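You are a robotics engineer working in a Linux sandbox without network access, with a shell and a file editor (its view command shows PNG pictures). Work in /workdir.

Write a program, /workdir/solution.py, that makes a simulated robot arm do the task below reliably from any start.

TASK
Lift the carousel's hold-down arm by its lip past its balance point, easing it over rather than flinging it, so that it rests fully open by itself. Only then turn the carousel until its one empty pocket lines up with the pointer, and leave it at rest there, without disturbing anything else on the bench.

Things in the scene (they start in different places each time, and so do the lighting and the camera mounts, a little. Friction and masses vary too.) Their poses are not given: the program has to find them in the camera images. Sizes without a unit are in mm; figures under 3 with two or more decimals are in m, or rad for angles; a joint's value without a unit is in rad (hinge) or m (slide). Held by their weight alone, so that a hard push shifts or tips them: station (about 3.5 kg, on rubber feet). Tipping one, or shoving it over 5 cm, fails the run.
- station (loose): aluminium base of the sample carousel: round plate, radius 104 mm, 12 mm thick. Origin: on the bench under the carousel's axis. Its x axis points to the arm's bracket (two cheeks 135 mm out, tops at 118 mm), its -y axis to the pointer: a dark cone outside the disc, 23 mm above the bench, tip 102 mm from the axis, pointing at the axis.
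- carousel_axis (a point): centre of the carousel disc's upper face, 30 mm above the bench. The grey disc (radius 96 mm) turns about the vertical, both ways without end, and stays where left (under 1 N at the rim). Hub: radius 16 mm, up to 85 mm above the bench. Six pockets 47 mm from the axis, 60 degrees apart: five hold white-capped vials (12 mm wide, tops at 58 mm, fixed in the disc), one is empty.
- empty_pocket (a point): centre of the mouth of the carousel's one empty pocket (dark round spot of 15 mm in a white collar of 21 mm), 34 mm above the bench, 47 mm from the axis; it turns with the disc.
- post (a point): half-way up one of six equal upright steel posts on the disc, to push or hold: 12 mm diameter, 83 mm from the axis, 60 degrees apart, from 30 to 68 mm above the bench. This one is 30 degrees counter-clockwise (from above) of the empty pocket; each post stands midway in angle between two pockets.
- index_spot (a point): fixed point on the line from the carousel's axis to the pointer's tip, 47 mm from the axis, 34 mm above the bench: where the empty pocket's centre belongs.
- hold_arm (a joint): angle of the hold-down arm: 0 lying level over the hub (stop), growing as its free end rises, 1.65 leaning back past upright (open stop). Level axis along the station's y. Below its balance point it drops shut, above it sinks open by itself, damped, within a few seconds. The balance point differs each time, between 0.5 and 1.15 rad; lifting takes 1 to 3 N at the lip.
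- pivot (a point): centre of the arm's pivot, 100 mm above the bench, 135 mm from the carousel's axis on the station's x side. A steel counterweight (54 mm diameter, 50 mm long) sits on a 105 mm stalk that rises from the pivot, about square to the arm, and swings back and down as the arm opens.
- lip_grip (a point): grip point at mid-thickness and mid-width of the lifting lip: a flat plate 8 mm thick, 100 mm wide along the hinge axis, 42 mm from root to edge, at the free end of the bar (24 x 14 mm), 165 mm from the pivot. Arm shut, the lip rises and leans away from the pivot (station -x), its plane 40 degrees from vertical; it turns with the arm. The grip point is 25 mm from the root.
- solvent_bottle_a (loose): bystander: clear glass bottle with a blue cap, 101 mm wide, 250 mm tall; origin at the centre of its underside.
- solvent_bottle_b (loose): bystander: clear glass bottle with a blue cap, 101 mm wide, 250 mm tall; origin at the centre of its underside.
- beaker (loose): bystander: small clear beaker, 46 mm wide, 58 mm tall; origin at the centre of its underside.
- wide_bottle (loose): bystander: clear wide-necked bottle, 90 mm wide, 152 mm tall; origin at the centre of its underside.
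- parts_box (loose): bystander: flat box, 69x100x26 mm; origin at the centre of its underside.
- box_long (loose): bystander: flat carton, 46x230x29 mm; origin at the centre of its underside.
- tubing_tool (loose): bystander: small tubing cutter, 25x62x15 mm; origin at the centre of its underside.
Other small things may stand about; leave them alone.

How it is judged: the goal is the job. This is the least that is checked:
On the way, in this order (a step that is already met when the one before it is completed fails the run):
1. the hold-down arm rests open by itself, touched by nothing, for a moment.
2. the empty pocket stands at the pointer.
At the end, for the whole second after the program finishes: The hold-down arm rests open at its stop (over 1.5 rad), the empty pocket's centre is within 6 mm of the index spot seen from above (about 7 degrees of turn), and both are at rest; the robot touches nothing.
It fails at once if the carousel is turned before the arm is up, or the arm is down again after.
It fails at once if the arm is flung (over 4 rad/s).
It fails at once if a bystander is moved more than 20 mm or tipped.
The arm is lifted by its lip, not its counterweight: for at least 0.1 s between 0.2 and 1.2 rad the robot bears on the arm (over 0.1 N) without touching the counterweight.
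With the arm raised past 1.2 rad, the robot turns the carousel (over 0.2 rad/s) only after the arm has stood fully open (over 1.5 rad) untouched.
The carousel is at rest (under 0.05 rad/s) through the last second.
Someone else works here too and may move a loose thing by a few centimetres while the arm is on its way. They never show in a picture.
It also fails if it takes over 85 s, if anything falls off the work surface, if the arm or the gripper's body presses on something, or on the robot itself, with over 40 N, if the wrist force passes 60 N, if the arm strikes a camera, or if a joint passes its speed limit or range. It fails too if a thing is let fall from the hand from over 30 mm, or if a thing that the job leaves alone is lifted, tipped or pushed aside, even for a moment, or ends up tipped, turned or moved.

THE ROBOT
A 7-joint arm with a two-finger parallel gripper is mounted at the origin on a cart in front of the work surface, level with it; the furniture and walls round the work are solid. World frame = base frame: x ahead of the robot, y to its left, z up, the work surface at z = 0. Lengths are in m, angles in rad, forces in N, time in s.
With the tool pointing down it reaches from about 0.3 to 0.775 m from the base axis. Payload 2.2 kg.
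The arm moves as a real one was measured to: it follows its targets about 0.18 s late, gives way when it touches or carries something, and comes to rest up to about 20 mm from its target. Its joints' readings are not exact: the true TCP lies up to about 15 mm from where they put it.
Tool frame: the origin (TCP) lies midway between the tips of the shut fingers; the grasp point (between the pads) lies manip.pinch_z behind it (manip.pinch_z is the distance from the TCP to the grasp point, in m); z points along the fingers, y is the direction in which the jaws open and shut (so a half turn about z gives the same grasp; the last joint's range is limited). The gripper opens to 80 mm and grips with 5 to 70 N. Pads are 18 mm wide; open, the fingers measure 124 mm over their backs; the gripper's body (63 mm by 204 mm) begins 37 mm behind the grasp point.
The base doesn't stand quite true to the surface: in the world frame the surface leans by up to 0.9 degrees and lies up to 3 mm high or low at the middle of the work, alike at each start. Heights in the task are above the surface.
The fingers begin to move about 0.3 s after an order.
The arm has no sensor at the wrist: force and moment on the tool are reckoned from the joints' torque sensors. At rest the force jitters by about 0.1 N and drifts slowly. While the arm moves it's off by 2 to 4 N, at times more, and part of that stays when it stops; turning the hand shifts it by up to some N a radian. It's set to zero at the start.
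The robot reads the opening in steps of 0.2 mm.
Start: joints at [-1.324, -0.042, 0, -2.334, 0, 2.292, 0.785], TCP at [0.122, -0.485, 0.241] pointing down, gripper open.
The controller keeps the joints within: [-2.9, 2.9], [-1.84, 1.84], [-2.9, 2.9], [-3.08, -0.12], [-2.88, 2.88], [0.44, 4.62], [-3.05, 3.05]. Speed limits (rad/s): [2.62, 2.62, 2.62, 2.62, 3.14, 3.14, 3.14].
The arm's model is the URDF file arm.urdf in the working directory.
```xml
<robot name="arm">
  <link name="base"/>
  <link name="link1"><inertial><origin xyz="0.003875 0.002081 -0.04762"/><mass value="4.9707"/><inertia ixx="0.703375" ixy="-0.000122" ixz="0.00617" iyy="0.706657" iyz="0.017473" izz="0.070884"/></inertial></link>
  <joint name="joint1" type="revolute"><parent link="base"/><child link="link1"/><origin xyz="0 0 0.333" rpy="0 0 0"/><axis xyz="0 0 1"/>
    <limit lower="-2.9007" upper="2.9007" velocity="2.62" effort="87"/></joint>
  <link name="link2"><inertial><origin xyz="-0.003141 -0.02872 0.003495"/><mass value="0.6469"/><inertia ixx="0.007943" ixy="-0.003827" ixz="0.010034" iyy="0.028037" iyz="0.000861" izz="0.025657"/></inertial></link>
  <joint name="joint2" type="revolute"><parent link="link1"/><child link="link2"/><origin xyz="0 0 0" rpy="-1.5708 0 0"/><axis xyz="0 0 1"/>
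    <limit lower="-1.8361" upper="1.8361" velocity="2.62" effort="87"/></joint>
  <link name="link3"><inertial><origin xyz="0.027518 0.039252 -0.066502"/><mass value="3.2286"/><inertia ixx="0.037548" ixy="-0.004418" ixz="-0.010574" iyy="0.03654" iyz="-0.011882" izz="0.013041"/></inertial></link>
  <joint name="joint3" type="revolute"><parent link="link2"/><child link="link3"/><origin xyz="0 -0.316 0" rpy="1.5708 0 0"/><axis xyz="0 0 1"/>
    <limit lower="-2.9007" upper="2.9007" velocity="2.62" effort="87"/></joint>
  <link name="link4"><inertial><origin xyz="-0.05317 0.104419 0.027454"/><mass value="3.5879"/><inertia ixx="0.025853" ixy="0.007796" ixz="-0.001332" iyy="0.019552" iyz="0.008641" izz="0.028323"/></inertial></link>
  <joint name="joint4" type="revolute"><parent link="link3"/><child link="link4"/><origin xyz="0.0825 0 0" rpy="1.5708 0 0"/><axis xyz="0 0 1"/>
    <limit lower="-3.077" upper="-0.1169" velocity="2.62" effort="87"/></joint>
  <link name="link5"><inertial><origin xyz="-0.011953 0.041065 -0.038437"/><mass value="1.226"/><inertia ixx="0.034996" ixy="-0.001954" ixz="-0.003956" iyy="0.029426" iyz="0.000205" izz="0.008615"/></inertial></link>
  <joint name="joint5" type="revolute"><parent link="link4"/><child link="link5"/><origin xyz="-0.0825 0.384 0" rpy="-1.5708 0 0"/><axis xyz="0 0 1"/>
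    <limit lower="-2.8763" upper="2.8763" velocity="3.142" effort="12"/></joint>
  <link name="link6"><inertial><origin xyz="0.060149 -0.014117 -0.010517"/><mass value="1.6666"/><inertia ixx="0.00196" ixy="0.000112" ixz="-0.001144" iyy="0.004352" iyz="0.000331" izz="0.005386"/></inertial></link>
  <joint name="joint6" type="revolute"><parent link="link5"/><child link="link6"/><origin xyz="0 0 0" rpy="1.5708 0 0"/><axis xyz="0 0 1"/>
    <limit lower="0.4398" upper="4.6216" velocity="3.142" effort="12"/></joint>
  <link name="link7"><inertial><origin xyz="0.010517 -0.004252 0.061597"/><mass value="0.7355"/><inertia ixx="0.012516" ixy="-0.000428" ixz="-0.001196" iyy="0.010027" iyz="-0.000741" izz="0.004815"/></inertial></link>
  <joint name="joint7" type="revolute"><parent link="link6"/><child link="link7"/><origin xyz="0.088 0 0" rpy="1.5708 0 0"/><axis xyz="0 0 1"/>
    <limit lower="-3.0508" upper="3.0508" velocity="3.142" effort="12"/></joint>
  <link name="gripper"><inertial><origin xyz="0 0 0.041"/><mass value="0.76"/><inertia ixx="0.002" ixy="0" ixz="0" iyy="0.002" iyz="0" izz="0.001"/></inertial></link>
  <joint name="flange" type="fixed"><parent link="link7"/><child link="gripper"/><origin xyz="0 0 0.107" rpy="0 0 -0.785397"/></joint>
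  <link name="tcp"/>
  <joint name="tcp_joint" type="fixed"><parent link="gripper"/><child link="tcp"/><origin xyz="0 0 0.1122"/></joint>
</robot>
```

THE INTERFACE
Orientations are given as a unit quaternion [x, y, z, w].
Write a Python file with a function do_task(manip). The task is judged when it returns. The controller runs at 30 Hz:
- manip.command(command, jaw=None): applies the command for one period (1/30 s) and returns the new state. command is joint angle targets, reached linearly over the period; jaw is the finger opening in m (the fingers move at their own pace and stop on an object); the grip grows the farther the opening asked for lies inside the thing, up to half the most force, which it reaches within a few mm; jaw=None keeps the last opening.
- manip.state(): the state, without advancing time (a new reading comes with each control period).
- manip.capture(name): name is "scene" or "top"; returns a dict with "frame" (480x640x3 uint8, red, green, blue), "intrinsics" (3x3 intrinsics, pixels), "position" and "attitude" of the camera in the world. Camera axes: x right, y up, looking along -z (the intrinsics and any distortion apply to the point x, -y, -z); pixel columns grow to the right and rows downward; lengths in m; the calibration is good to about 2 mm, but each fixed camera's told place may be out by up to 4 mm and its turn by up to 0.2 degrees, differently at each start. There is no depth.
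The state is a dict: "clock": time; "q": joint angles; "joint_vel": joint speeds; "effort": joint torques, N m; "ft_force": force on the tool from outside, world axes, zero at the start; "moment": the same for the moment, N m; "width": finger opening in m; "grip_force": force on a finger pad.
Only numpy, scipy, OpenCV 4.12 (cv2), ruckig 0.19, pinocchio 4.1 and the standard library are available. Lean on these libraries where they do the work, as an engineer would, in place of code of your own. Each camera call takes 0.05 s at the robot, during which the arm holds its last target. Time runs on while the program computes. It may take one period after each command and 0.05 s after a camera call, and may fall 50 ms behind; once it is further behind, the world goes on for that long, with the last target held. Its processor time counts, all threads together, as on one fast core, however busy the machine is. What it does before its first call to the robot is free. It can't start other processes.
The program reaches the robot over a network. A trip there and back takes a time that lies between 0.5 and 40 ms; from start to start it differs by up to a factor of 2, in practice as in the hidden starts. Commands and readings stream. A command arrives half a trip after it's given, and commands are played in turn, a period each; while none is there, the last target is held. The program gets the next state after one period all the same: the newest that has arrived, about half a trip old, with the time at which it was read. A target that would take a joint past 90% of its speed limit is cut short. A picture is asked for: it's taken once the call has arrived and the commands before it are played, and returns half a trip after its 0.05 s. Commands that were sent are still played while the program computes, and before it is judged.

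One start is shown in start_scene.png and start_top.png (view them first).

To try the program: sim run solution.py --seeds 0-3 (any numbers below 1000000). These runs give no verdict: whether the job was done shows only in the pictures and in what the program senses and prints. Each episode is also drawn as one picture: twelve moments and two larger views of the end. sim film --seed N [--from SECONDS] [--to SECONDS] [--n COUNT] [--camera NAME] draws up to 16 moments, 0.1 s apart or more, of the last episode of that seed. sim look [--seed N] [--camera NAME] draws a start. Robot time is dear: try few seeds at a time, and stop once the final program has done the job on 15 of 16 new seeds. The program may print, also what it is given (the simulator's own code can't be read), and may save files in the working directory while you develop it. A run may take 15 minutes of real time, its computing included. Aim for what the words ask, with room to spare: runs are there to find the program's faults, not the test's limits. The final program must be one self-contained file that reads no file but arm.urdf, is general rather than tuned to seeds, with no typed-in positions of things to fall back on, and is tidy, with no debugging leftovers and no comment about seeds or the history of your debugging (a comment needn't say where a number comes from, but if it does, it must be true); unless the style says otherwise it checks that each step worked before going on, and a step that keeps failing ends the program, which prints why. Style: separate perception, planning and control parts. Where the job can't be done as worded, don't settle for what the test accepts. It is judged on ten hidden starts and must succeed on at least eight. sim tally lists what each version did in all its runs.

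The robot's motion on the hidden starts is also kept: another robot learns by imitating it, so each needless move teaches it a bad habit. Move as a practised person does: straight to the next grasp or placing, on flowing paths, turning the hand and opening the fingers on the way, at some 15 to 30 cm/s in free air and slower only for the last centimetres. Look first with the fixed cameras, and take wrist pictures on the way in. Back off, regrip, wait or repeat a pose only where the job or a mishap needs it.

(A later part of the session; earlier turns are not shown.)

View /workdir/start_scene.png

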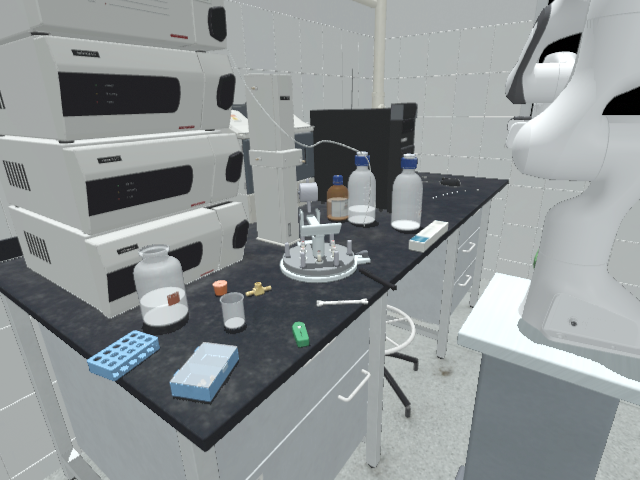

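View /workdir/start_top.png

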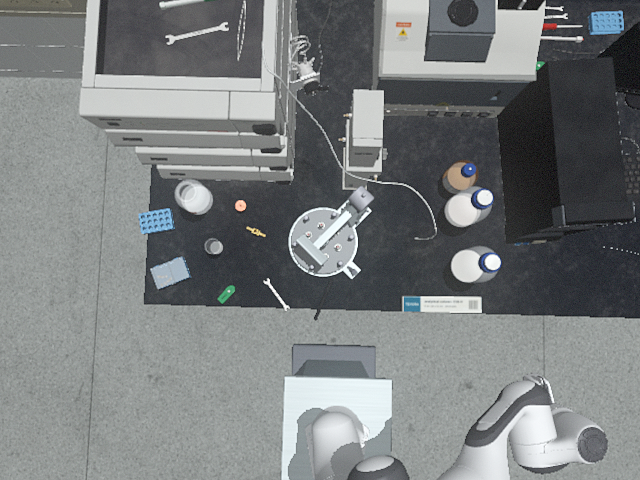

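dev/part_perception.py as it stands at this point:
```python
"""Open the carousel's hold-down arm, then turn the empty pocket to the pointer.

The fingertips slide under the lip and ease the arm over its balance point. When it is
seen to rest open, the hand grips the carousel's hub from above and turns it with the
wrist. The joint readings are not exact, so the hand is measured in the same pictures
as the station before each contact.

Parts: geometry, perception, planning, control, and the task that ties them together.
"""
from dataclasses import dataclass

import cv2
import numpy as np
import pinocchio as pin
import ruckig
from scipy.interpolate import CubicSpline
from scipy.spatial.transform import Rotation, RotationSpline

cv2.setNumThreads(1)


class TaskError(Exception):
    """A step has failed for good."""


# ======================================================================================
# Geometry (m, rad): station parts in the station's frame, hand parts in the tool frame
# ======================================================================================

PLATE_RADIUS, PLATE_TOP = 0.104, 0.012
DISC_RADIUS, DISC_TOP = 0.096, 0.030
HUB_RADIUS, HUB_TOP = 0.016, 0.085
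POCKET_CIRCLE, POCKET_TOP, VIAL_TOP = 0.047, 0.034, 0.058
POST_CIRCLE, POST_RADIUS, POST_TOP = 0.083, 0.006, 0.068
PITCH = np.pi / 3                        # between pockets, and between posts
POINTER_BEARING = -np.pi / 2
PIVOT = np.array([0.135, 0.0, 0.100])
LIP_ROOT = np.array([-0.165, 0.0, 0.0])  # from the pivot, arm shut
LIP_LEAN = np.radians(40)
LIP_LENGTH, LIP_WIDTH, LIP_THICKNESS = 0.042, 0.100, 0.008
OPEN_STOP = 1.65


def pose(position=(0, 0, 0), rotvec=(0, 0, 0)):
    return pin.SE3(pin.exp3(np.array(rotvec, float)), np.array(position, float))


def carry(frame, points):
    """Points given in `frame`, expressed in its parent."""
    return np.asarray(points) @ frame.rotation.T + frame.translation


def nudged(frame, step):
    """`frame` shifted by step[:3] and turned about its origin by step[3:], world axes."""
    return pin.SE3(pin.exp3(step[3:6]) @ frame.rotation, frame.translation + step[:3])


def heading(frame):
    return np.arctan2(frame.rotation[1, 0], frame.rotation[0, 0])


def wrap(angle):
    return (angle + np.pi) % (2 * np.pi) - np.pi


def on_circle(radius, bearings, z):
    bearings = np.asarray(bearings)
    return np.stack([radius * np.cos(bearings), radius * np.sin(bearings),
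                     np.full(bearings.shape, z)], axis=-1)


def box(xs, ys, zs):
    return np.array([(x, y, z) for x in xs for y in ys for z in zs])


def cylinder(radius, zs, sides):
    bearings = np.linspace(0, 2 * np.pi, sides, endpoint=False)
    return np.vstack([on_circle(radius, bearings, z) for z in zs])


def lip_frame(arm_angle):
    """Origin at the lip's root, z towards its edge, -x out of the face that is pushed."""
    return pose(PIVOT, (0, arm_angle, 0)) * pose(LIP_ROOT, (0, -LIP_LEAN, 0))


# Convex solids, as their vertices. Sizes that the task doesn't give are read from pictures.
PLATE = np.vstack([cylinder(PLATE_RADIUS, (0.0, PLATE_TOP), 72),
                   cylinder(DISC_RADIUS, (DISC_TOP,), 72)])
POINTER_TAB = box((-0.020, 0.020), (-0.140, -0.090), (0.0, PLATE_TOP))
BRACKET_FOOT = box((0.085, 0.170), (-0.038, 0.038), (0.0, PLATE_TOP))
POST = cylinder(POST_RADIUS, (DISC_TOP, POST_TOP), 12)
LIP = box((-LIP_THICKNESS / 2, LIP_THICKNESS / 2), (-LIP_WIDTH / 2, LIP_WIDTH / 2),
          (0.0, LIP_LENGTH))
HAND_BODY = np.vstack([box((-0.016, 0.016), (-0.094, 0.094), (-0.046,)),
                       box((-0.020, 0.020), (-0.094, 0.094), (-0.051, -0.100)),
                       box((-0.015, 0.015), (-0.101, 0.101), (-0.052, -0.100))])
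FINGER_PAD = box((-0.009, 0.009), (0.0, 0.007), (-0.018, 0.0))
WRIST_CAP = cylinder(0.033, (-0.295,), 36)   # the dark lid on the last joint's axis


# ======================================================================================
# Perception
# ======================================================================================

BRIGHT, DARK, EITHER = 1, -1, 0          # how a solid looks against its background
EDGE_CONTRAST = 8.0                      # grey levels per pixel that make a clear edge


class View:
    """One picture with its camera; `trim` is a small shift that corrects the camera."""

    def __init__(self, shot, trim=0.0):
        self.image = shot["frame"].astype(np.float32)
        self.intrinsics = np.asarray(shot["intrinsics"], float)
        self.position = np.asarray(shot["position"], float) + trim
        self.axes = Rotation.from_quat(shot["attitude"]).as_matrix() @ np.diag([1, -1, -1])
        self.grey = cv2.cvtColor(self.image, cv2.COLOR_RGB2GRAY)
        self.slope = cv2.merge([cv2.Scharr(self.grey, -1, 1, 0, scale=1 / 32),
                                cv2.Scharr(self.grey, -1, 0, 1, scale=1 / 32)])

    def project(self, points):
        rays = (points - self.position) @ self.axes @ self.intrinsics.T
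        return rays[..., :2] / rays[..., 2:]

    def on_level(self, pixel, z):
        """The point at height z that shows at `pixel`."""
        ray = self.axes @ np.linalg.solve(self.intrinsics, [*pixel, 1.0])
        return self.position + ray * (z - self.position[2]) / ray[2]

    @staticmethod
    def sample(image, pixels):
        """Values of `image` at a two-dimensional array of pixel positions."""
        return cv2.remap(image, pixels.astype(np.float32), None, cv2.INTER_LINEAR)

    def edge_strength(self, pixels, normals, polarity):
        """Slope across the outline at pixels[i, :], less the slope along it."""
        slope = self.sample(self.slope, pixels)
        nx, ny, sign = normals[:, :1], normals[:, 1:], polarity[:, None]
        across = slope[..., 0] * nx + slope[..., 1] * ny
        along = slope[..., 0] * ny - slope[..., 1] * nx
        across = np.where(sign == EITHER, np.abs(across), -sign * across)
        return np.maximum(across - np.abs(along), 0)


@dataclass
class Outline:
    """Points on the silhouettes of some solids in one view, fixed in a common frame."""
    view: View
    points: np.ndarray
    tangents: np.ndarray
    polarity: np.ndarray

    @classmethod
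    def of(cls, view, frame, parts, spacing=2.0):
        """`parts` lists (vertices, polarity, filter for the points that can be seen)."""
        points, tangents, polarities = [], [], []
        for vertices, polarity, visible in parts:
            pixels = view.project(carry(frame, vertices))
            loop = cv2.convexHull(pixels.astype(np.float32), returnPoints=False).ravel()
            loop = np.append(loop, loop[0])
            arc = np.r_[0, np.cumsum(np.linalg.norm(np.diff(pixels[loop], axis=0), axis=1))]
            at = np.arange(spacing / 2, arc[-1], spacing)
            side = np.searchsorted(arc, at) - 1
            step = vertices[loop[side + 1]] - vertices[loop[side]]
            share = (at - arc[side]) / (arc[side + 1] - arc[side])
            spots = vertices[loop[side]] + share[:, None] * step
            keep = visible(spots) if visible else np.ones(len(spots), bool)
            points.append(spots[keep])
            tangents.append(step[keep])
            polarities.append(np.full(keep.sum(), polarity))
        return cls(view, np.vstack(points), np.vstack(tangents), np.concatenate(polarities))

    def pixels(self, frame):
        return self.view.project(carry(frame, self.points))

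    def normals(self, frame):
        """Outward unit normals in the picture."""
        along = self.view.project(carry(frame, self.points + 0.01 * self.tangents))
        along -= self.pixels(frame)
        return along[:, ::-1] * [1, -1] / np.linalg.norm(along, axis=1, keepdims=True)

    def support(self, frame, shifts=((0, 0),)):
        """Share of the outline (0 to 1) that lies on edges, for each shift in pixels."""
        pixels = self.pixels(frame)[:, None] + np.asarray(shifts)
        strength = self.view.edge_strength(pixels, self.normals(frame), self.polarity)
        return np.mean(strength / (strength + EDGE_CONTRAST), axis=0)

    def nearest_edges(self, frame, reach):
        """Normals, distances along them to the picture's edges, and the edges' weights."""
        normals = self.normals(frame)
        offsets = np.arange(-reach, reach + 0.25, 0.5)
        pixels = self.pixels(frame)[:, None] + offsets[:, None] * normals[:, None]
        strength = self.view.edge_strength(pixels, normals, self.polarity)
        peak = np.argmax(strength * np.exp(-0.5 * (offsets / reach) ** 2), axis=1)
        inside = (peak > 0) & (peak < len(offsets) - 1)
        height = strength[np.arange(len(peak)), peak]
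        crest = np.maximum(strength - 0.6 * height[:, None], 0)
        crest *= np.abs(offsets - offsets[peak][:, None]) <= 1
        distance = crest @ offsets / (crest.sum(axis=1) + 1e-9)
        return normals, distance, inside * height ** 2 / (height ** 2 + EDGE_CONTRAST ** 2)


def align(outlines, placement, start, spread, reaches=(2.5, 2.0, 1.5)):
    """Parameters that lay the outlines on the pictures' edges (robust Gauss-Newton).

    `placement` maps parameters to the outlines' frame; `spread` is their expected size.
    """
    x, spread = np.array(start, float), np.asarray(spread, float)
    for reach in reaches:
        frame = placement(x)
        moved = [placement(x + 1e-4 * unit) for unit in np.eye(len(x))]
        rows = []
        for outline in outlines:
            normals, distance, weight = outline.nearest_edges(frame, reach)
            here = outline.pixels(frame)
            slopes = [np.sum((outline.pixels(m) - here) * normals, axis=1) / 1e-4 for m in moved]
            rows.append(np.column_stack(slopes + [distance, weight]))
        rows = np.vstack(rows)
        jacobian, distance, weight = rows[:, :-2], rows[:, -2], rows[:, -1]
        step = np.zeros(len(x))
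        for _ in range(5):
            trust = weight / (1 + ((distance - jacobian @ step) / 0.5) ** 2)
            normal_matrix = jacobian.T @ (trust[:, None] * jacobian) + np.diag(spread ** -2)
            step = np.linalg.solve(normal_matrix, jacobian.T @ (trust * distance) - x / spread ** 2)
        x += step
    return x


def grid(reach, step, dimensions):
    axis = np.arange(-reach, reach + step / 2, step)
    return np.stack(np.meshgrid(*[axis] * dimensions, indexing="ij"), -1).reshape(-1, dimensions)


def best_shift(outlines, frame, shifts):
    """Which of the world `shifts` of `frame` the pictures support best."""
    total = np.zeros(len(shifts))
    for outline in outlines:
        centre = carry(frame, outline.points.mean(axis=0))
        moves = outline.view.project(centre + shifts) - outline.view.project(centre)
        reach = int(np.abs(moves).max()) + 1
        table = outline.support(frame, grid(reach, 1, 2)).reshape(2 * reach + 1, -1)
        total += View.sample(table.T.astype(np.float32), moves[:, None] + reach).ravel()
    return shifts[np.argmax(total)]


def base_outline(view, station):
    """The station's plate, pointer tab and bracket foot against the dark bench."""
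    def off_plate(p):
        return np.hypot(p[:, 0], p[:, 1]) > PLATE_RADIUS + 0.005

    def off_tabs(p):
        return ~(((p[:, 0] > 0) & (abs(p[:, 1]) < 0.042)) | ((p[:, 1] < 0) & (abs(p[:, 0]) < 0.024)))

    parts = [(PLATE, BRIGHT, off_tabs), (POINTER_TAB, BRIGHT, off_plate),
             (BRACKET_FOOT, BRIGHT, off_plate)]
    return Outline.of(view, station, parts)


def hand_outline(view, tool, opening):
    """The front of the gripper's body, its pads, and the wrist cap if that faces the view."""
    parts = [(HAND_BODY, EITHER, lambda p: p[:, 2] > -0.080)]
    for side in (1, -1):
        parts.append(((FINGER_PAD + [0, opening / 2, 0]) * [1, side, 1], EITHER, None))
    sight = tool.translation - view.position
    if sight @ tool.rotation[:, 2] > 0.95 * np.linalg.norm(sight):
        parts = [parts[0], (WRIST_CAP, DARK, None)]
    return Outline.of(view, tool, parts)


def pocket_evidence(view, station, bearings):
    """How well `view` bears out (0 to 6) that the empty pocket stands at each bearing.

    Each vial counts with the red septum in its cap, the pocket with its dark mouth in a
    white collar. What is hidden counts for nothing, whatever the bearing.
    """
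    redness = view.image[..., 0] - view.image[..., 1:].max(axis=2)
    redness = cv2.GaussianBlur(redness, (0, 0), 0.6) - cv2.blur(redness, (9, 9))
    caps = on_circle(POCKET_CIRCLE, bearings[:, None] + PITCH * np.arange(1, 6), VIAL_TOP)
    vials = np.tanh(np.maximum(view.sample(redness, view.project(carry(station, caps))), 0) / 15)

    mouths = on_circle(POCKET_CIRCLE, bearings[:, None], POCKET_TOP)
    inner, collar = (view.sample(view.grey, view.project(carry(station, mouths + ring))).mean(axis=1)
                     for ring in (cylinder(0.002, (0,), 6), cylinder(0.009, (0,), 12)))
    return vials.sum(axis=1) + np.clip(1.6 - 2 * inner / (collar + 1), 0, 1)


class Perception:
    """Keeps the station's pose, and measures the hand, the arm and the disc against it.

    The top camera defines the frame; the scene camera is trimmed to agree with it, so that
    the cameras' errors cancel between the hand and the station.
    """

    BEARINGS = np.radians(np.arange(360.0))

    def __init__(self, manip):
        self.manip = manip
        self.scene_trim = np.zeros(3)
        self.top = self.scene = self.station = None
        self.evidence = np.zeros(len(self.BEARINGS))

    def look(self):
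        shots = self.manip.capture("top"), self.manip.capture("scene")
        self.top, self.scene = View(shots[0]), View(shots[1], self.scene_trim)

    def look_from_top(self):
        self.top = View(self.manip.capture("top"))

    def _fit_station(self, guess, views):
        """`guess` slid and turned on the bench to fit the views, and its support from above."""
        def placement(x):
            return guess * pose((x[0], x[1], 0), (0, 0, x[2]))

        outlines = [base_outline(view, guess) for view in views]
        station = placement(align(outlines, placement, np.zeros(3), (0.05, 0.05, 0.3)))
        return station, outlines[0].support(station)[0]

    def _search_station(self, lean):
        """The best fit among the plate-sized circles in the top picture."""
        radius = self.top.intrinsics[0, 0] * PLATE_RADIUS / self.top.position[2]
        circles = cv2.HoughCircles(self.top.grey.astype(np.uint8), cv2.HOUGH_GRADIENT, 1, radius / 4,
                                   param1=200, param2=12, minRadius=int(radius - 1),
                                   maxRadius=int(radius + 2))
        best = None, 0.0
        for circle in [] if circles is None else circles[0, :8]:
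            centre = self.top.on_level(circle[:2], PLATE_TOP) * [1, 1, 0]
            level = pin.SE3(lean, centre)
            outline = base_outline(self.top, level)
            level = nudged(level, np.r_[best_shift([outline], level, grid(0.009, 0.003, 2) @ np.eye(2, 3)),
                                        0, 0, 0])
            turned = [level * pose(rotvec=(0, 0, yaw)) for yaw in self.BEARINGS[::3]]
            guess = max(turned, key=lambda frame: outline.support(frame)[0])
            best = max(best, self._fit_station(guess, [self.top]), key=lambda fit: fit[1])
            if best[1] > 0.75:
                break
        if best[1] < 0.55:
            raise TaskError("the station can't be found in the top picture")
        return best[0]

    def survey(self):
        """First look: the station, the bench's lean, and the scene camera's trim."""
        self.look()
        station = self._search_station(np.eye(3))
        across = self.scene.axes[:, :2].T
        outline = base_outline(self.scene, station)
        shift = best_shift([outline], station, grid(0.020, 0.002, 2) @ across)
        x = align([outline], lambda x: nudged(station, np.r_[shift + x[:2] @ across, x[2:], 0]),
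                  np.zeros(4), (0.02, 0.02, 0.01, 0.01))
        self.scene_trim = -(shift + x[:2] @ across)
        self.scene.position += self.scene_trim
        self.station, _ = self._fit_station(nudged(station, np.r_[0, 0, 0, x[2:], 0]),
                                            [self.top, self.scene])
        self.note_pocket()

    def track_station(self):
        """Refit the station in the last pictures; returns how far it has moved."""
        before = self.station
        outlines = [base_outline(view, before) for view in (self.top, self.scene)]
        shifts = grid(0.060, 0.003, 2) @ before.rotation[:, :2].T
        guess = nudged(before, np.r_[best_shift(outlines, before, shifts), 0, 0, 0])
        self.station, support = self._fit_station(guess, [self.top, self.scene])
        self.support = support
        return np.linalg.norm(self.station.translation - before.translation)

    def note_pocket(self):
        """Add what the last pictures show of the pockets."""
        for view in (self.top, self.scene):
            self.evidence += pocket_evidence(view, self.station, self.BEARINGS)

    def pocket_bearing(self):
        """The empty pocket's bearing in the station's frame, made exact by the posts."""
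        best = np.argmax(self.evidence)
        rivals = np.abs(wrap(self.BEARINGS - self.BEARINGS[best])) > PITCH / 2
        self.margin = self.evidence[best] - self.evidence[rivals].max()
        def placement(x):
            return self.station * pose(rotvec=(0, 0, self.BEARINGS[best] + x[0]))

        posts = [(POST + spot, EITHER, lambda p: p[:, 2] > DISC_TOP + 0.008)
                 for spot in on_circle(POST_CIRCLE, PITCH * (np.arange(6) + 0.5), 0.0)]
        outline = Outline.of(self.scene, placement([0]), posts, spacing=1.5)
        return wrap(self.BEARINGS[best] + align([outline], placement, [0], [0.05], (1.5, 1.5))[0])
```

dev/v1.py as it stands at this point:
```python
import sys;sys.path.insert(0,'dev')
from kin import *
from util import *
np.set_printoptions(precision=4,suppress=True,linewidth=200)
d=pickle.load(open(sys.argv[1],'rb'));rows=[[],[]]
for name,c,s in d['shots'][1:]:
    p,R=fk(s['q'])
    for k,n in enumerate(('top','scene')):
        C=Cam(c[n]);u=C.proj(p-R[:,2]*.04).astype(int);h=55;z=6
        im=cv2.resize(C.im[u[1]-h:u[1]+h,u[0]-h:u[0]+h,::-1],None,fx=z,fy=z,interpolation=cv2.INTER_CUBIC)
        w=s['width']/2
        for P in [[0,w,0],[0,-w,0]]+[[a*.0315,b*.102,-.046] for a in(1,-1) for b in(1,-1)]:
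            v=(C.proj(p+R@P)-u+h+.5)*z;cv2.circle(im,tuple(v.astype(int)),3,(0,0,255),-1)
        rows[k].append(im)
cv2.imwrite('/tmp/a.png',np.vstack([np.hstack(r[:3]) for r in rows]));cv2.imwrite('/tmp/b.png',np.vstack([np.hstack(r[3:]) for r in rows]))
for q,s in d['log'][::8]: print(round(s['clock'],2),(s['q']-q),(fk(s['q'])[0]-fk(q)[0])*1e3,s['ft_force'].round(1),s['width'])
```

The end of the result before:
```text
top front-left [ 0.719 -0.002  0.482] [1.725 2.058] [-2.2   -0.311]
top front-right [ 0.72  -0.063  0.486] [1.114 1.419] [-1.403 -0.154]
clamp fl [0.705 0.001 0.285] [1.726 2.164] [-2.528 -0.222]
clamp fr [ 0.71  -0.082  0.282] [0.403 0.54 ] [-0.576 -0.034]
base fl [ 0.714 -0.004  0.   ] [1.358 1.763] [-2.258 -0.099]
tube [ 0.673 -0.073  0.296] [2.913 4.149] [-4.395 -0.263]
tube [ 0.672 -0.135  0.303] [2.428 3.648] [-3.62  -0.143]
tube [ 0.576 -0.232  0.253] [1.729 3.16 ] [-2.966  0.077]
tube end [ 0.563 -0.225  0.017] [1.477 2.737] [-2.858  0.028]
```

```bash
cd /workdir; python - <<'E'
t=open('dev/part_perception.py').read()
t=t[:t.index('class Perception:')].replace('import CubicSpline','import CubicSpline').replace('Rotation, RotationSpline','Rotation')
t=t.replace('from dataclasses import','from collections import deque\nfrom dataclasses import')
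t+='''class Perception:
    """Keeps the station's pose, and measures the hand, the arm and the disc against it.

    The top camera defines the frame; the scene camera is trimmed to agree with it, so that
    the cameras' errors cancel between the hand and the station.
    """

    BEARINGS = np.radians(np.arange(360.0))

    def __init__(self, manip):
        self.manip = manip
        self.scene_trim = np.zeros(3)
        self.top = self.scene = self.station = None
        self.evidence = np.zeros(len(self.BEARINGS))

    def look(self):
        shots = self.manip.capture("top"), self.manip.capture("scene")
        self.top, self.scene = View(shots[0]), View(shots[1], self.scene_trim)

    def look_from_top(self):
        self.top = View(self.manip.capture("top"))

    # ---- the station

    @staticmethod
    def _fit_station(guess, views):
        """`guess` slid and turned on the bench to fit the views, and its support in the first."""
        def placement(x):
            return guess * pose((x[0], x[1], 0), (0, 0, x[2]))

        outlines = [base_outline(view, guess) for view in views]
        station = placement(align(outlines, placement, np.zeros(3), (0.05, 0.05, 0.3)))
        return station, outlines[0].support(station)[0]

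    def _slide_and_turn(self, guess, reach, turns):
        """The best of `guess` slid by up to `reach`, then turned by one of `turns`."""
        outline = base_outline(self.top, guess)
        shifts = grid(reach, 0.003, 2) @ guess.rotation[:, :2].T
        slid = pin.SE3(guess.rotation, guess.translation + best_shift([outline], guess, shifts))
        return max((slid * pose(rotvec=(0, 0, turn)) for turn in turns),
                   key=lambda frame: outline.support(frame)[0])

    def _search_station(self):
        """The best fit among the plate-sized circles in the top picture."""
        radius = self.top.intrinsics[0, 0] * PLATE_RADIUS / self.top.position[2]
        circles = cv2.HoughCircles(self.top.grey.astype(np.uint8), cv2.HOUGH_GRADIENT, 1,
                                   radius / 4, param1=150, param2=12,
                                   minRadius=int(radius - 1), maxRadius=int(radius + 2))
        best = None, 0.0
        for circle in [] if circles is None else circles[0, :12]:
            centre = self.top.on_level(circle[:2], PLATE_TOP) * [1, 1, 0]
            guess = self._slide_and_turn(pose(centre), 0.012, self.BEARINGS[::3])
            best = max(best, self._fit_station(guess, [self.top]), key=lambda fit: fit[1])
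            if best[1] > 0.75:
                break
        if best[1] < 0.55:
            raise TaskError("the station can't be found in the top picture")
        return best[0]

    def survey(self):
        """From the first pictures: the station, the bench's lean, the scene camera's trim."""
        station = self._search_station()
        across = self.scene.axes[:, :2].T
        outline = base_outline(self.scene, station)
        shift = best_shift([outline], station, grid(0.020, 0.002, 2) @ across)
        x = align([outline], lambda x: nudged(station, np.r_[shift + x[:2] @ across, x[2:], 0]),
                  np.zeros(4), (0.02, 0.02, 0.01, 0.01))
        self.scene_trim = -(shift + x[:2] @ across)
        self.scene.position += self.scene_trim
        leaning = nudged(station, np.r_[0, 0, 0, x[2:], 0])
        self.station, _ = self._fit_station(leaning, [self.top, self.scene])

    def track_station(self):
        """Refit the station, which may have been moved and may be partly hidden."""
        guess = self._slide_and_turn(self.station, 0.066, np.radians(np.arange(-24, 25, 2)))
        station, support = self._fit_station(guess, [self.top, self.scene])
        if support < 0.3:
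            raise TaskError("the station is lost from view")
        self.station = station

    # ---- the hand and the hold-down arm

    def hand_offset(self, tool, opening, expected, reach):
        """Seen less reckoned position of the TCP, sought within `reach` of `expected`."""
        guess = pin.SE3(tool.rotation, tool.translation + expected)
        outlines = [hand_outline(view, guess, opening) for view in (self.top, self.scene)]
        shift = best_shift(outlines, guess, grid(reach, 0.002, 3))
        x = align(outlines, lambda x: nudged(guess, x), np.r_[shift, 0, 0, 0],
                  [reach] * 3 + [0.006] * 3)
        if min(outline.support(nudged(guess, x))[0] for outline in outlines) < 0.2:
            raise TaskError("the hand can't be made out in the pictures")
        return expected + x[:3]

    def raised_angle(self):
        """The hold-down arm's angle from its lip seen from above; None unless it is raised."""
        def placement(x):
            return self.station * lip_frame(x[0])

        outline = Outline.of(self.top, placement([1.45]), [(LIP, EITHER, None)], spacing=1.0)
        angles = np.arange(1.0, OPEN_STOP + 0.08, 0.01)
        support = [outline.support(placement([angle]))[0] for angle in angles]
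        return angles[np.argmax(support)] if max(support) > 0.35 else None

    # ---- the disc

    def note_pockets(self):
        """Add what the last pictures show of the pockets."""
        for view in (self.top, self.scene):
            self.evidence += pocket_evidence(view, self.station, self.BEARINGS)

    def expect_pocket(self, bearing):
        """The disc has been turned: keep only a mild leaning towards where the pocket went."""
        self.evidence = np.exp(-(wrap(self.BEARINGS - bearing) / (PITCH / 2)) ** 2)

    def pocket_bearing(self):
        """The empty pocket's bearing in the station's frame, made exact by the posts."""
        best = np.argmax(self.evidence)
        rivals = np.abs(wrap(self.BEARINGS - self.BEARINGS[best])) > PITCH / 2
        if self.evidence[best] - self.evidence[rivals].max() < 0.2:
            raise TaskError("the empty pocket can't be told from the others")

        def placement(x):
            return self.station * pose(rotvec=(0, 0, self.BEARINGS[best] + x[0]))

        posts = [(POST + spot, EITHER, lambda p: p[:, 2] > DISC_TOP + 0.008)
                 for spot in on_circle(POST_CIRCLE, PITCH * (np.arange(6) + 0.5), 0.0)]
        outline = Outline.of(self.scene, placement([0]), posts, spacing=1.5)
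        return wrap(self.BEARINGS[best] + align([outline], placement, [0], [0.05], (1.5, 1.5))[0])


# ======================================================================================
# Planning
# ======================================================================================

PERIOD = 1 / 30
FREE_SPEED, NEAR_SPEED, TOUCH_SPEED, LIFT_SPEED = 0.28, 0.12, 0.06, 0.12
JOINT_SPEED = 1.3
WRIST_RANGE = 2.8                        # of the last joint, with room to spare

LIP_TILT = np.radians(50)                # of the hand from the vertical, under the lip
PUSH_SPOT = np.array([-LIP_THICKNESS / 2, -0.022, 0.020])   # in the lip's frame
FINGERTIPS = box((-0.009, 0.009), (-0.012, 0.012), (0.0,))  # shut, in the tool frame
PUSH_ANGLE = 1.30                        # well past the highest balance point
HUB_OPENING = 0.060
GRIP_HEIGHT = 0.068                      # fingertips below the hub's top, above the vials
HOVER_HEIGHT = 0.135


class Kinematics:
    """The arm's model."""

    POSTURE = np.array([0.0, 0.2, 0.0, -2.1, 0.0, 2.3, -0.7])
    MOBILITY = np.diag([1, 1, 1, 1, 1, 1, 10.0])

    def __init__(self):
        self.model = pin.buildModelFromUrdf("arm.urdf")
        self.data = self.model.createData()
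        self.tcp = self.model.getFrameId("tcp")

    def forward(self, q):
        pin.framesForwardKinematics(self.model, self.data, q)
        return self.data.oMf[self.tcp].copy()

    def inverse(self, goal, near):
        """Joint angles for the tool pose `goal` that stay close to `near`."""
        q = near.copy()
        for _ in range(100):
            tool = self.forward(q)
            error = np.r_[goal.translation - tool.translation,
                          pin.log3(goal.rotation @ tool.rotation.T)]
            jacobian = pin.computeFrameJacobian(self.model, self.data, q, self.tcp,
                                                pin.LOCAL_WORLD_ALIGNED)
            gain = self.MOBILITY @ jacobian.T
            drift = 0.3 * (near - q)
            step = drift + gain @ np.linalg.solve(jacobian @ gain + 1e-6 * np.eye(6),
                                                  error - jacobian @ drift)
            q += step * 0.2 / max(np.abs(step).max(), 0.2)
            if np.abs(step).max() < 2e-4:
                break
        inside = np.all((q > self.model.lowerPositionLimit + 0.08)
                        & (q < self.model.upperPositionLimit - 0.08))
        if np.abs(error).max() > 1e-3 or not inside:
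            raise TaskError(f"the hand can't reach {np.round(goal.translation, 3)}")
        return q


def hand_pose(position, tilt=0.0, spin=0.0):
    """Fingers down, tilted towards the station's +x; jaws along its y, then spun."""
    return pose(position, (0, np.pi - tilt, 0)) * pose(rotvec=(0, 0, spin))


def push_pose(arm_angle):
    """The hand with its shut fingertips against the lip's underside at `arm_angle`.

    As the arm rises the hand straightens a little, and rolls so that its far end keeps
    back from whatever stands behind the station.
    """
    share = np.clip(arm_angle / PUSH_ANGLE, 0, 1)
    hand = hand_pose((0, 0, 0), LIP_TILT - np.radians(8) * share, np.radians(-25) * share)
    lip = lip_frame(arm_angle)
    inward = lip.rotation[:, 0]
    reach = np.max(carry(hand, FINGERTIPS) @ inward)
    return pin.SE3(hand.rotation, carry(lip, PUSH_SPOT) - reach * inward)


class Planner:
    """Turns poses in the station's frame into joint paths, one row per control period."""

    def __init__(self):
        self.kinematics = Kinematics()
        self.station = None
        self.hand_offset = np.zeros(3)   # seen less reckoned position of the TCP

    def joints(self, hand, near):
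        goal = self.station * hand
        goal.translation = goal.translation - self.hand_offset
        return self.kinematics.inverse(goal, near)

    def hand(self, q):
        """The tool's pose in the station's frame."""
        tool = self.kinematics.forward(q)
        return self.station.actInv(pin.SE3(tool.rotation, tool.translation + self.hand_offset))

    def timed(self, knots, speeds):
        """One flowing motion from rest to rest through `knots`, at `speeds` between them."""
        knots = np.array(knots)
        spots = np.array([self.kinematics.forward(q).translation for q in knots])
        spans = np.maximum(np.linalg.norm(np.diff(spots, axis=0), axis=1) / speeds,
                           np.abs(np.diff(knots, axis=0)).max(axis=1) / JOINT_SPEED)
        times = np.r_[0, np.cumsum(np.maximum(spans, 0.02))]
        request, progress = ruckig.InputParameter(1), ruckig.Trajectory(1)
        request.current_position, request.target_position = [0.0], [times[-1]]
        request.max_velocity, request.max_acceleration, request.max_jerk = [1.0], [3.0], [15.0]
        ruckig.Ruckig(1).calculate(request, progress)
        ticks = np.arange(PERIOD, progress.duration + PERIOD, PERIOD)
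        along = [progress.at_time(min(tick, progress.duration))[0][0] for tick in ticks]
        return CubicSpline(times, knots, bc_type="natural")(along)

    def through(self, q, waypoints):
        """From `q` through (hand pose, speed on the way there) pairs."""
        knots = [q]
        for hand, _ in waypoints:
            knots.append(self.joints(hand, knots[-1]))
        return self.timed(knots, [speed for _, speed in waypoints])

    @staticmethod
    def standoff():
        """Before the lip, with room for the station to have been moved."""
        return hand_pose((-0.130, PUSH_SPOT[1], 0.125), LIP_TILT)

    def to_standoff(self, q):
        """An arc that keeps near the robot's base, inside the tall things on the bench."""
        end = self.joints(self.standoff(), Kinematics.POSTURE)
        first, last = (self.kinematics.forward(k).translation for k in (q, end))
        knots = [q]
        for share in (0.25, 0.5, 0.75):
            between = q + share * (end - q)
            tool = self.kinematics.forward(between)
            chord = first + share * (last - first)
            bow = 4 * share * (1 - share)
            outward = np.r_[chord[:2] / np.linalg.norm(chord[:2]), 0]
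            tool.translation = chord + bow * (0.05 * outward + [0, 0, 0.07])
            knots.append(self.kinematics.inverse(tool, between))
        return self.timed(knots + [end], FREE_SPEED)

    def lift(self, q):
        """Scoop under the lip and follow its arc past the balance point."""
        under = push_pose(0.0)
        scoop = [(pin.SE3(under.rotation, under.translation + shift), speed) for shift, speed in
                 (((-0.030, 0, -0.008), NEAR_SPEED), ((-0.008, 0, -0.009), NEAR_SPEED * 0.7))]
        arc = [(push_pose(angle), min(TOUCH_SPEED + 0.2 * angle, LIFT_SPEED))
               for angle in np.linspace(0.02, PUSH_ANGLE, 11)]
        return self.through(q, scoop + arc)

    def push_on(self, q, arm_angle):
        return self.through(q, [(push_pose(arm_angle), TOUCH_SPEED)])

    def back_to_standoff(self, q):
        """Over the top of the lip, whether that is up or down."""
        over = hand_pose((-0.090, PUSH_SPOT[1], 0.240), LIP_TILT)
        waypoints = [(over, NEAR_SPEED)] if self.hand(q).translation[2] > 0.2 else []
        return self.through(q, waypoints + [(self.standoff(), NEAR_SPEED)])

    def over_hub(self, q, turn):
        """Joints that hover over the hub, with the wrist wound up enough for `turn`."""
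        hover = self.joints(hand_pose((0, 0, HOVER_HEIGHT)), Kinematics.POSTURE)
        return self.wound_up(hover, turn, hover[6])

    @staticmethod
    def wound_up(q, turn, preferred):
        wrist = np.clip(preferred, -WRIST_RANGE + max(turn, 0), WRIST_RANGE + min(turn, 0))
        return np.r_[q[:6], wrist]

    def lip_to_hub(self, q, turn):
        """Back off from the lip and down over the hub; the wrist winds up once it is clear."""
        clear = self.joints(hand_pose((0.020, -0.010, 0.205), np.radians(20)), q)
        return self.timed([q, clear, self.over_hub(q, turn)], FREE_SPEED * 0.7)

    def wind_up(self, q, turn):
        return self.timed([q, self.wound_up(q, turn, q[6])], NEAR_SPEED)

    def along_axis(self, q, height):
        """Up or down to `height` on the carousel's axis, keeping the jaws' direction."""
        hand = self.hand(q)
        upright = hand_pose((0, 0, 0), spin=np.pi - heading(hand)).rotation
        halfway = (hand.translation[2] + height) / 2
        speeds = NEAR_SPEED, NEAR_SPEED if height > halfway else TOUCH_SPEED
        return self.through(q, [(pin.SE3(upright, np.array([0, 0, z])), speed)
                                for z, speed in zip((halfway, height), speeds)])

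    def twist(self, q, turn):
        """Turn the hand counter-clockwise, seen from above, with the last joint alone."""
        wrist = np.clip(q[6] - turn, -WRIST_RANGE - 0.15, WRIST_RANGE + 0.15)
        return self.timed([q, np.r_[q[:6], wrist]], NEAR_SPEED)


# ======================================================================================
# Control
# ======================================================================================

class Blocked(TaskError):
    """The hand has met more resistance than the job can account for."""


class Servo:
    """Plays joint paths, and takes out the error that friction and sag leave."""

    LAG = 6                              # periods by which the arm follows its targets
    GAIN, INTEGRAL_GAIN = 0.7, 3.0
    MAX_CORRECTION = 0.07
    MAX_FORCE = 14.0
    ALL_JOINTS, WRIST_ONLY = np.ones(7), np.eye(7)[6]

    def __init__(self, manip, kinematics):
        self.manip = manip
        self.kinematics = kinematics
        self.state = manip.state()
        self.recent = deque([self.q] * self.LAG, maxlen=self.LAG)
        self.integral = np.zeros(7)
        self.error = np.zeros(7)
        self.corrected = self.ALL_JOINTS

    @property
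    def q(self):
        return np.array(self.state["q"], float)

    @property
    def target(self):
        return self.recent[-1]

    def step(self, target, jaw=None):
        self.error = 0.5 * self.error + 0.5 * self.corrected * (self.recent[0] - self.q)
        self.integral = np.clip(self.integral + self.INTEGRAL_GAIN * PERIOD * self.error,
                                -self.MAX_CORRECTION, self.MAX_CORRECTION)
        self.recent.append(target)
        self.state = self.manip.command(target + self.integral + self.GAIN * self.error, jaw)

    def follow(self, path, jaw=None, jaw_from=0.0):
        """Play `path`, ordering `jaw` from the share `jaw_from` of it on; stop at a collision."""
        resting_force = np.array(self.state["ft_force"])
        strained = 0
        for index, target in enumerate(path):
            self.step(target, jaw if index >= jaw_from * len(path) else None)
            force = np.linalg.norm(self.state["ft_force"] - resting_force)
            strained = strained + 1 if force > self.MAX_FORCE else 0
            if strained >= 3:
                self.recent.extend([self.q] * self.LAG)
                self.hold(0.3)
                raise Blocked(f"the hand met {force:.0f} N on its way")

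    def hold(self, seconds, jaw=None, until=lambda: False):
        """Stay for `seconds` at most; returns whether `until` came true."""
        for _ in range(round(seconds / PERIOD)):
            self.step(self.target, jaw)
            if until():
                return True
        return False

    def miss(self):
        """Distance between the TCP and its target, by the joints' readings."""
        here, there = (self.kinematics.forward(q).translation for q in (self.q, self.target))
        return np.linalg.norm(here - there)

    def settle(self, tolerance):
        """Wait until the hand is still, within `tolerance` of its target."""
        def settled():
            return (np.abs(self.state["joint_vel"]).max() < 0.04 and self.miss() < tolerance
                    and abs(self.target[6] - self.q[6]) < 0.015)

        if not self.hold(1.2, until=settled) and self.miss() > 0.008:
            raise Blocked(f"the hand stopped {self.miss() * 1000:.0f} mm short")

    def grip(self, width):
        """Shut the fingers on a thing `width` wide, letting it centre the hand."""
        self.corrected = self.WRIST_ONLY
        self.hold(1.5, jaw=width - 0.008, until=lambda: self.state["grip_force"] > 15)
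        return self.state["grip_force"] > 8 and abs(self.state["width"] - width) < 0.003

    def release(self, opening):
        if not self.hold(1.5, jaw=opening, until=lambda: self.state["width"] > opening - 0.014):
            raise TaskError("the fingers don't open")
        self.corrected = self.ALL_JOINTS


# ======================================================================================
# The task
# ======================================================================================

class Job:
    """The steps in their order, each checked before the next."""

    TRIES = 3
    TIPPED, RESTS_OPEN = 1.22, 1.58                    # angles of the hold-down arm
    AIM, TOLERANCE = np.radians(2.0), np.radians(4.0)  # of the pocket's bearing

    def __init__(self, manip):
        self.plan = Planner()
        self.see = Perception(manip)
        self.servo = Servo(manip, self.plan.kinematics)

    def run(self):
        self.see.look()
        self.see.survey()
        self.see.note_pockets()
        self.plan.station = self.see.station
        self.servo.follow(self.plan.to_standoff(self.servo.target), jaw=0.0, jaw_from=0.3)
        self.tip_arm_over()
        self.servo.follow(self.plan.lip_to_hub(self.servo.target, self.turn_needed()),
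                          jaw=HUB_OPENING)
        self.await_open_arm()
        self.index_carousel()

    def take_bearings(self, hand_reach=None):
        """Look at the station and its pockets, and at the hand if given how far to seek it."""
        self.see.look()
        self.see.track_station()
        self.see.note_pockets()
        self.plan.station = self.see.station
        if hand_reach:
            tool = self.plan.kinematics.forward(self.servo.q)
            self.plan.hand_offset = self.see.hand_offset(tool, self.servo.state["width"],
                                                         self.plan.hand_offset, hand_reach)

    def turn_needed(self):
        return wrap(POINTER_BEARING - self.see.pocket_bearing())

    def arm_is_past(self, angle):
        seen = self.see.raised_angle()
        return seen is not None and seen >= angle

    def tip_arm_over(self):
        """Lift the hold-down arm by its lip until it is seen past any balance point."""
        for _ in range(self.TRIES):
            self.servo.settle(0.006)
            self.take_bearings(hand_reach=0.024)
            try:
                self.servo.follow(self.plan.lift(self.servo.target))
                for extra in (0.0, 0.1):
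                    if extra:
                        self.servo.follow(self.plan.push_on(self.servo.target, PUSH_ANGLE + extra))
                    self.servo.hold(0.1)
                    self.see.look_from_top()
                    if self.arm_is_past(self.TIPPED):
                        return
                print("The hold-down arm didn't come up.")
            except Blocked as trouble:
                print(f"Lifting stopped: {trouble}.")
            self.servo.follow(self.plan.back_to_standoff(self.servo.target))
        raise TaskError("the hold-down arm couldn't be lifted")

    def await_open_arm(self):
        """Hover over the hub until the arm has sunk to its stop."""
        self.servo.settle(0.004)
        self.take_bearings(hand_reach=0.008)
        deadline = self.servo.state["clock"] + 10
        while not self.arm_is_past(self.RESTS_OPEN):
            if self.servo.state["clock"] > deadline:
                raise TaskError("the hold-down arm doesn't come to rest open")
            self.servo.hold(0.2)
            self.see.look_from_top()

    def index_carousel(self):
        """Grip the hub, turn the pocket to the pointer, let go, and check the result."""
        for attempt in range(self.TRIES):
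            if attempt:
                self.servo.follow(self.plan.wind_up(self.servo.target, self.turn_needed()))
                self.servo.settle(0.004)
                self.take_bearings(hand_reach=0.012)
            try:
                self.servo.follow(self.plan.along_axis(self.servo.target, GRIP_HEIGHT))
                self.servo.settle(0.002)
                if self.servo.grip(2 * HUB_RADIUS):
                    self.turn_hub()
                else:
                    print("The fingers missed the hub.")
            except Blocked as trouble:
                print(f"Turning stopped: {trouble}.")
            self.servo.release(HUB_OPENING)
            self.servo.follow(self.plan.along_axis(self.servo.target, HOVER_HEIGHT))
            self.servo.settle(0.006)
            self.see.expect_pocket(self.see.pocket_bearing())
            self.take_bearings()
            if not self.arm_is_past(self.RESTS_OPEN):
                raise TaskError("the hold-down arm is no longer open")
            off = self.turn_needed()
            if abs(off) < self.TOLERANCE:
                print(f"Done: the arm rests open, the pocket is {np.degrees(abs(off)):.1f} "
                      "degrees from the pointer.")
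                return
        raise TaskError(f"the pocket is still {np.degrees(abs(off)):.0f} degrees from the pointer")

    def turn_hub(self):
        """Twist the gripped hub until the pocket is seen at the pointer."""
        turn = self.turn_needed()
        for _ in range(self.TRIES):
            bearing, wrist = POINTER_BEARING - turn, self.servo.q[6]
            try:
                self.servo.follow(self.plan.twist(self.servo.target, turn))
                self.servo.settle(0.008)
            finally:
                self.see.expect_pocket(bearing + wrist - self.servo.q[6])
            self.take_bearings()
            turn = self.turn_needed()
            if abs(turn) < self.AIM:
                return


def do_task(manip):
    try:
        Job(manip).run()
    except TaskError as error:
        print(f"Stopped: {error}.")
'''
open('solution.py','w').write(t)
E
cat > dev/offline.py <<'E'
import sys;sys.path[:0]=['.','dev']
from solution import *
import solution as S
np.set_printoptions(precision=3,suppress=True,linewidth=200)
class Sim:
    def __init__(s,delay=.06,fs=1):
        s.k=Kinematics();s.q=np.array([-1.324,-.042,0,-2.334,0,2.292,.785]);s.v=np.zeros(7);s.t=0;s.T=[-1,0];s.C=[s.q.copy()]*2;s.delay=delay;s.fs=fs;s.log=[]
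    def state(s):return dict(q=s.q.copy(),joint_vel=s.v.copy(),clock=s.t,ft_force=np.zeros(3),width=0)
    def command(s,c,jaw=None):
        s.T.append(s.t+PERIOD);s.C.append(c.copy());m,d=s.k.model,s.k.data
        J=pin.computeFrameJacobian(m,d,s.q,s.k.tcp,pin.LOCAL_WORLD_ALIGNED).copy();J[:3]+=pin.skew(s.k.forward(s.q).rotation[:,2]*.106)@J[3:]
        K=np.diag([34,26,50,18,18.5,25.5,4])+J.T@np.diag([375]*3+[12]*3)@J;Dm=np.diag([3.3,5.1,5.4,4.8,1.5,2.2,.36])+J.T@np.diag([36]*3+[1.55]*3)@J
        M=pin.crba(m,d,s.q)+.02*np.eye(7);f=np.array([.75,.98,.6,.75,.475,.55,.3])*s.fs;b=np.array([-.18,-1.3,-.08,1.2,0,0,0])
        C=np.array(s.C[-8:]);h=PERIOD/8
        for _ in range(8):
            s.t+=h;cd=np.array([np.interp(s.t-s.delay,s.T[-8:],C[:,j]) for j in range(7)])
            A=M+h*Dm;r=M@s.v+h*(K@(cd-s.q)-b);v=s.v.copy()
            for _ in range(6):
                for j in range(7):
                    x=r[j]-A[j]@v+A[j,j]*v[j];v[j]=np.sign(x)*max(abs(x)-h*f[j],0)/A[j,j]
            s.v=v;s.q=s.q+h*v
        s.log.append(s.q.copy());return s.state()
def dist(P,line):return np.min(np.linalg.norm(P[:,None]-line[None],axis=2),axis=1)
def trial(x,y,yaw,turn,verbose=True,**kw):
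    sim=Sim(**kw);pl=Planner();sv=Servo(sim,pl.kinematics);pl.station=pose((x,y,0),(0,0,np.radians(yaw)));out=[]
    for name,f,tol in(('app',lambda q:pl.to_standoff(q),.006),('lift',pl.lift,.01),('hub',lambda q:pl.lip_to_hub(q,turn),.004),('down',lambda q:pl.along_axis(q,GRIP_HEIGHT),.002),('twist',lambda q:pl.twist(q,turn),.008)):
        q0=sv.target;path=f(q0);sim.log=[];sv.follow(path);t0=sim.t;sv.settle(tol)
        ref=np.array([pl.hand(q).translation for q in np.vstack([q0,path])]);act=np.array([pl.hand(q).translation for q in sim.log])
        fine=np.array([np.interp(np.arange(0,len(ref)-1,.1),np.arange(len(ref)),ref[:,i]) for i in range(3)]).T
        body=np.vstack([HAND_BODY]);B=np.array([carry(pl.hand(q),body) for q in sim.log]);W=carry(pl.station,B)
        if verbose:print(f'{name:6s}T {len(path)/30:.2f} settle {sim.t-t0:.2f} miss {sv.miss()*1e3:.1f} dev {dist(act,fine).max()*1e3:.1f} vmax {np.linalg.norm(np.diff(act,axis=0),axis=1).max()*30:.2f} qd {np.abs(np.diff(sim.log,axis=0)).max()*30:.2f} bodyX {W[...,0].max():.3f} bodyxs {B[...,0].max():.3f} bottle {np.hypot(W[...,0]-.51,W[...,1]+.38).min():.3f}',path[-1],(sv.q-sv.target)[6].round(3))
        out.append((ref,act))
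    return out
if __name__=='__main__':
    im=np.full((700,1400,3),255,'u1')
    for a in((.57,0,-65,3.),(.57,0,-45,-2),(.54,.12,-25,1.5),(.6,.05,-30,3)):
        print(a);o=trial(*a)
        for ref,act in o:
            for P,c in((ref,(255,0,0)),(act,(0,0,255))):
                cv2.polylines(im,[np.c_[400+P[:,0]*2500,800-P[:,2]*2500].astype('i4')],False,c);cv2.polylines(im,[np.c_[1100+P[:,1]*2500,800-P[:,2]*2500].astype('i4')],False,c)
    for th in(0,.6,1.3,1.65):
        P=carry(lip_frame(th),LIP)[[0,1,5,4]];cv2.polylines(im,[np.c_[400+P[:,0]*2500,800-P[:,2]*2500].astype('i4')],True,(0,0,0))
    cv2.imwrite('/tmp/a.png',im)
E
python dev/offline.py
```

View /tmp/a.png

```text
(0.57, 0, -65, 3.0)
app   T 3.17 settle 0.27 miss 5.8 dev 9.8 vmax 0.33 qd 0.77 bodyX 0.579 bodyxs 0.287 bottle 0.135 [ 0.394  0.313  0.072 -2.295 -1.164  2.128  0.143] -0.012
lift  T 3.60 settle 0.27 miss 2.4 dev 9.0 vmax 0.16 qd 0.59 bodyX 0.656 bodyxs 0.107 bottle 0.240 [ 0.115  0.092 -0.149 -2.178 -0.995  2.368 -0.981] -0.002
hub   T 1.87 settle 0.90 miss 2.5 dev 5.3 vmax 0.23 qd 1.47 bodyX 0.662 bodyxs 0.107 bottle 0.240 [-0.008  0.329  0.008 -2.148 -0.004  2.476  0.2  ] 0.015
down  T 1.40 settle 0.40 miss 1.9 dev 4.7 vmax 0.15 qd 0.33 bodyX 0.640 bodyxs 0.102 bottle 0.304 [-0.007  0.471  0.007 -2.141 -0.006  2.613  0.201] -0.003
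twist T 2.87 settle 0.17 miss 1.1 dev 1.9 vmax 0.02 qd 1.35 bodyX 0.674 bodyxs 0.103 bottle 0.283 [-0.007  0.471  0.007 -2.141 -0.006  2.613 -2.799] -0.012
(0.57, 0, -45, -2)
app   T 3.03 settle 0.33 miss 6.0 dev 10.0 vmax 0.33 qd 0.98 bodyX 0.523 bodyxs 0.096 bottle 0.140 [ 0.226  0.144  0.131 -2.558 -1.6    2.354  0.194] -0.014
lift  T 3.60 settle 0.13 miss 3.7 dev 9.0 vmax 0.15 qd 0.74 bodyX 0.656 bodyxs 0.109 bottle 0.237 [-0.032  0.115 -0.065 -2.182 -1.098  2.651 -1.193] -0.0
hub   T 1.50 settle 0.73 miss 2.0 dev 11.5 vmax 0.22 qd 1.30 bodyX 0.659 bodyxs 0.109 bottle 0.238 [-0.013  0.329  0.013 -2.148 -0.007  2.476 -1.566] 0.003
down  T 1.40 settle 0.43 miss 1.7 dev 6.4 vmax 0.15 qd 0.30 bodyX 0.653 bodyxs 0.021 bottle 0.298 [-0.012  0.471  0.012 -2.141 -0.01   2.613 -1.564] -0.002
twist T 2.10 settle 0.17 miss 1.3 dev 2.1 vmax 0.02 qd 1.36 bodyX 0.674 bodyxs 0.103 bottle 0.291 [-0.012  0.471  0.012 -2.141 -0.01   2.613  0.436] 0.011
(0.54, 0.12, -25, 1.5)
app   T 3.20 settle 0.60 miss 5.9 dev 10.7 vmax 0.34 qd 1.20 bodyX 0.460 bodyxs 0.009 bottle 0.180 [ 0.272  0.063  0.251 -2.672 -1.805  2.428  0.251] -0.013
lift  T 3.60 settle 0.10 miss 3.5 dev 8.5 vmax 0.17 qd 0.81 bodyX 0.615 bodyxs 0.109 bottle 0.360 [ 0.043  0.088  0.054 -2.23  -1.153  2.756 -1.259] 0.001
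hub   T 1.47 settle 0.77 miss 1.6 dev 13.3 vmax 0.22 qd 1.23 bodyX 0.630 bodyxs 0.109 bottle 0.360 [ 0.105  0.291  0.112 -2.21  -0.054  2.499 -1.3  ] -0.007
down  T 1.40 settle 0.43 miss 1.7 dev 6.0 vmax 0.15 qd 0.32 bodyX 0.623 bodyxs 0.052 bottle 0.419 [ 0.116  0.439  0.097 -2.203 -0.085  2.639 -1.278] -0.001
twist T 1.70 settle 0.17 miss 1.7 dev 2.2 vmax 0.02 qd 1.35 bodyX 0.625 bodyxs 0.099 bottle 0.399 [ 0.116  0.439  0.097 -2.203 -0.085  2.639 -2.778] -0.009
(0.6, 0.05, -30, 3)
app   T 3.10 settle 1.07 miss 1.4 dev 10.7 vmax 0.34 qd 1.17 bodyX 0.519 bodyxs -0.003 bottle 0.143 [ 0.178  0.146  0.142 -2.553 -1.885  2.48   0.213] -0.015
lift  T 3.60 settle 0.10 miss 3.2 dev 8.2 vmax 0.17 qd 0.83 bodyX 0.678 bodyxs 0.109 bottle 0.302 [-0.066  0.221  0.039 -2.064 -1.08   2.765 -1.367] 0.002
hub   T 2.30 settle 0.93 miss 2.4 dev 6.1 vmax 0.22 qd 1.65 bodyX 0.687 bodyxs 0.109 bottle 0.302 [ 0.033  0.406  0.051 -2.023 -0.031  2.429  0.2  ] 0.011
down  T 1.40 settle 0.40 miss 2.0 dev 4.6 vmax 0.15 qd 0.31 bodyX 0.678 bodyxs 0.101 bottle 0.368 [ 0.037  0.54   0.045 -2.016 -0.042  2.556  0.207] -0.007
twist T 2.87 settle 0.17 miss 1.3 dev 1.8 vmax 0.02 qd 1.35 bodyX 0.704 bodyxs 0.103 bottle 0.338 [ 0.037  0.54   0.045 -2.016 -0.042  2.556 -2.793] -0.012
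```

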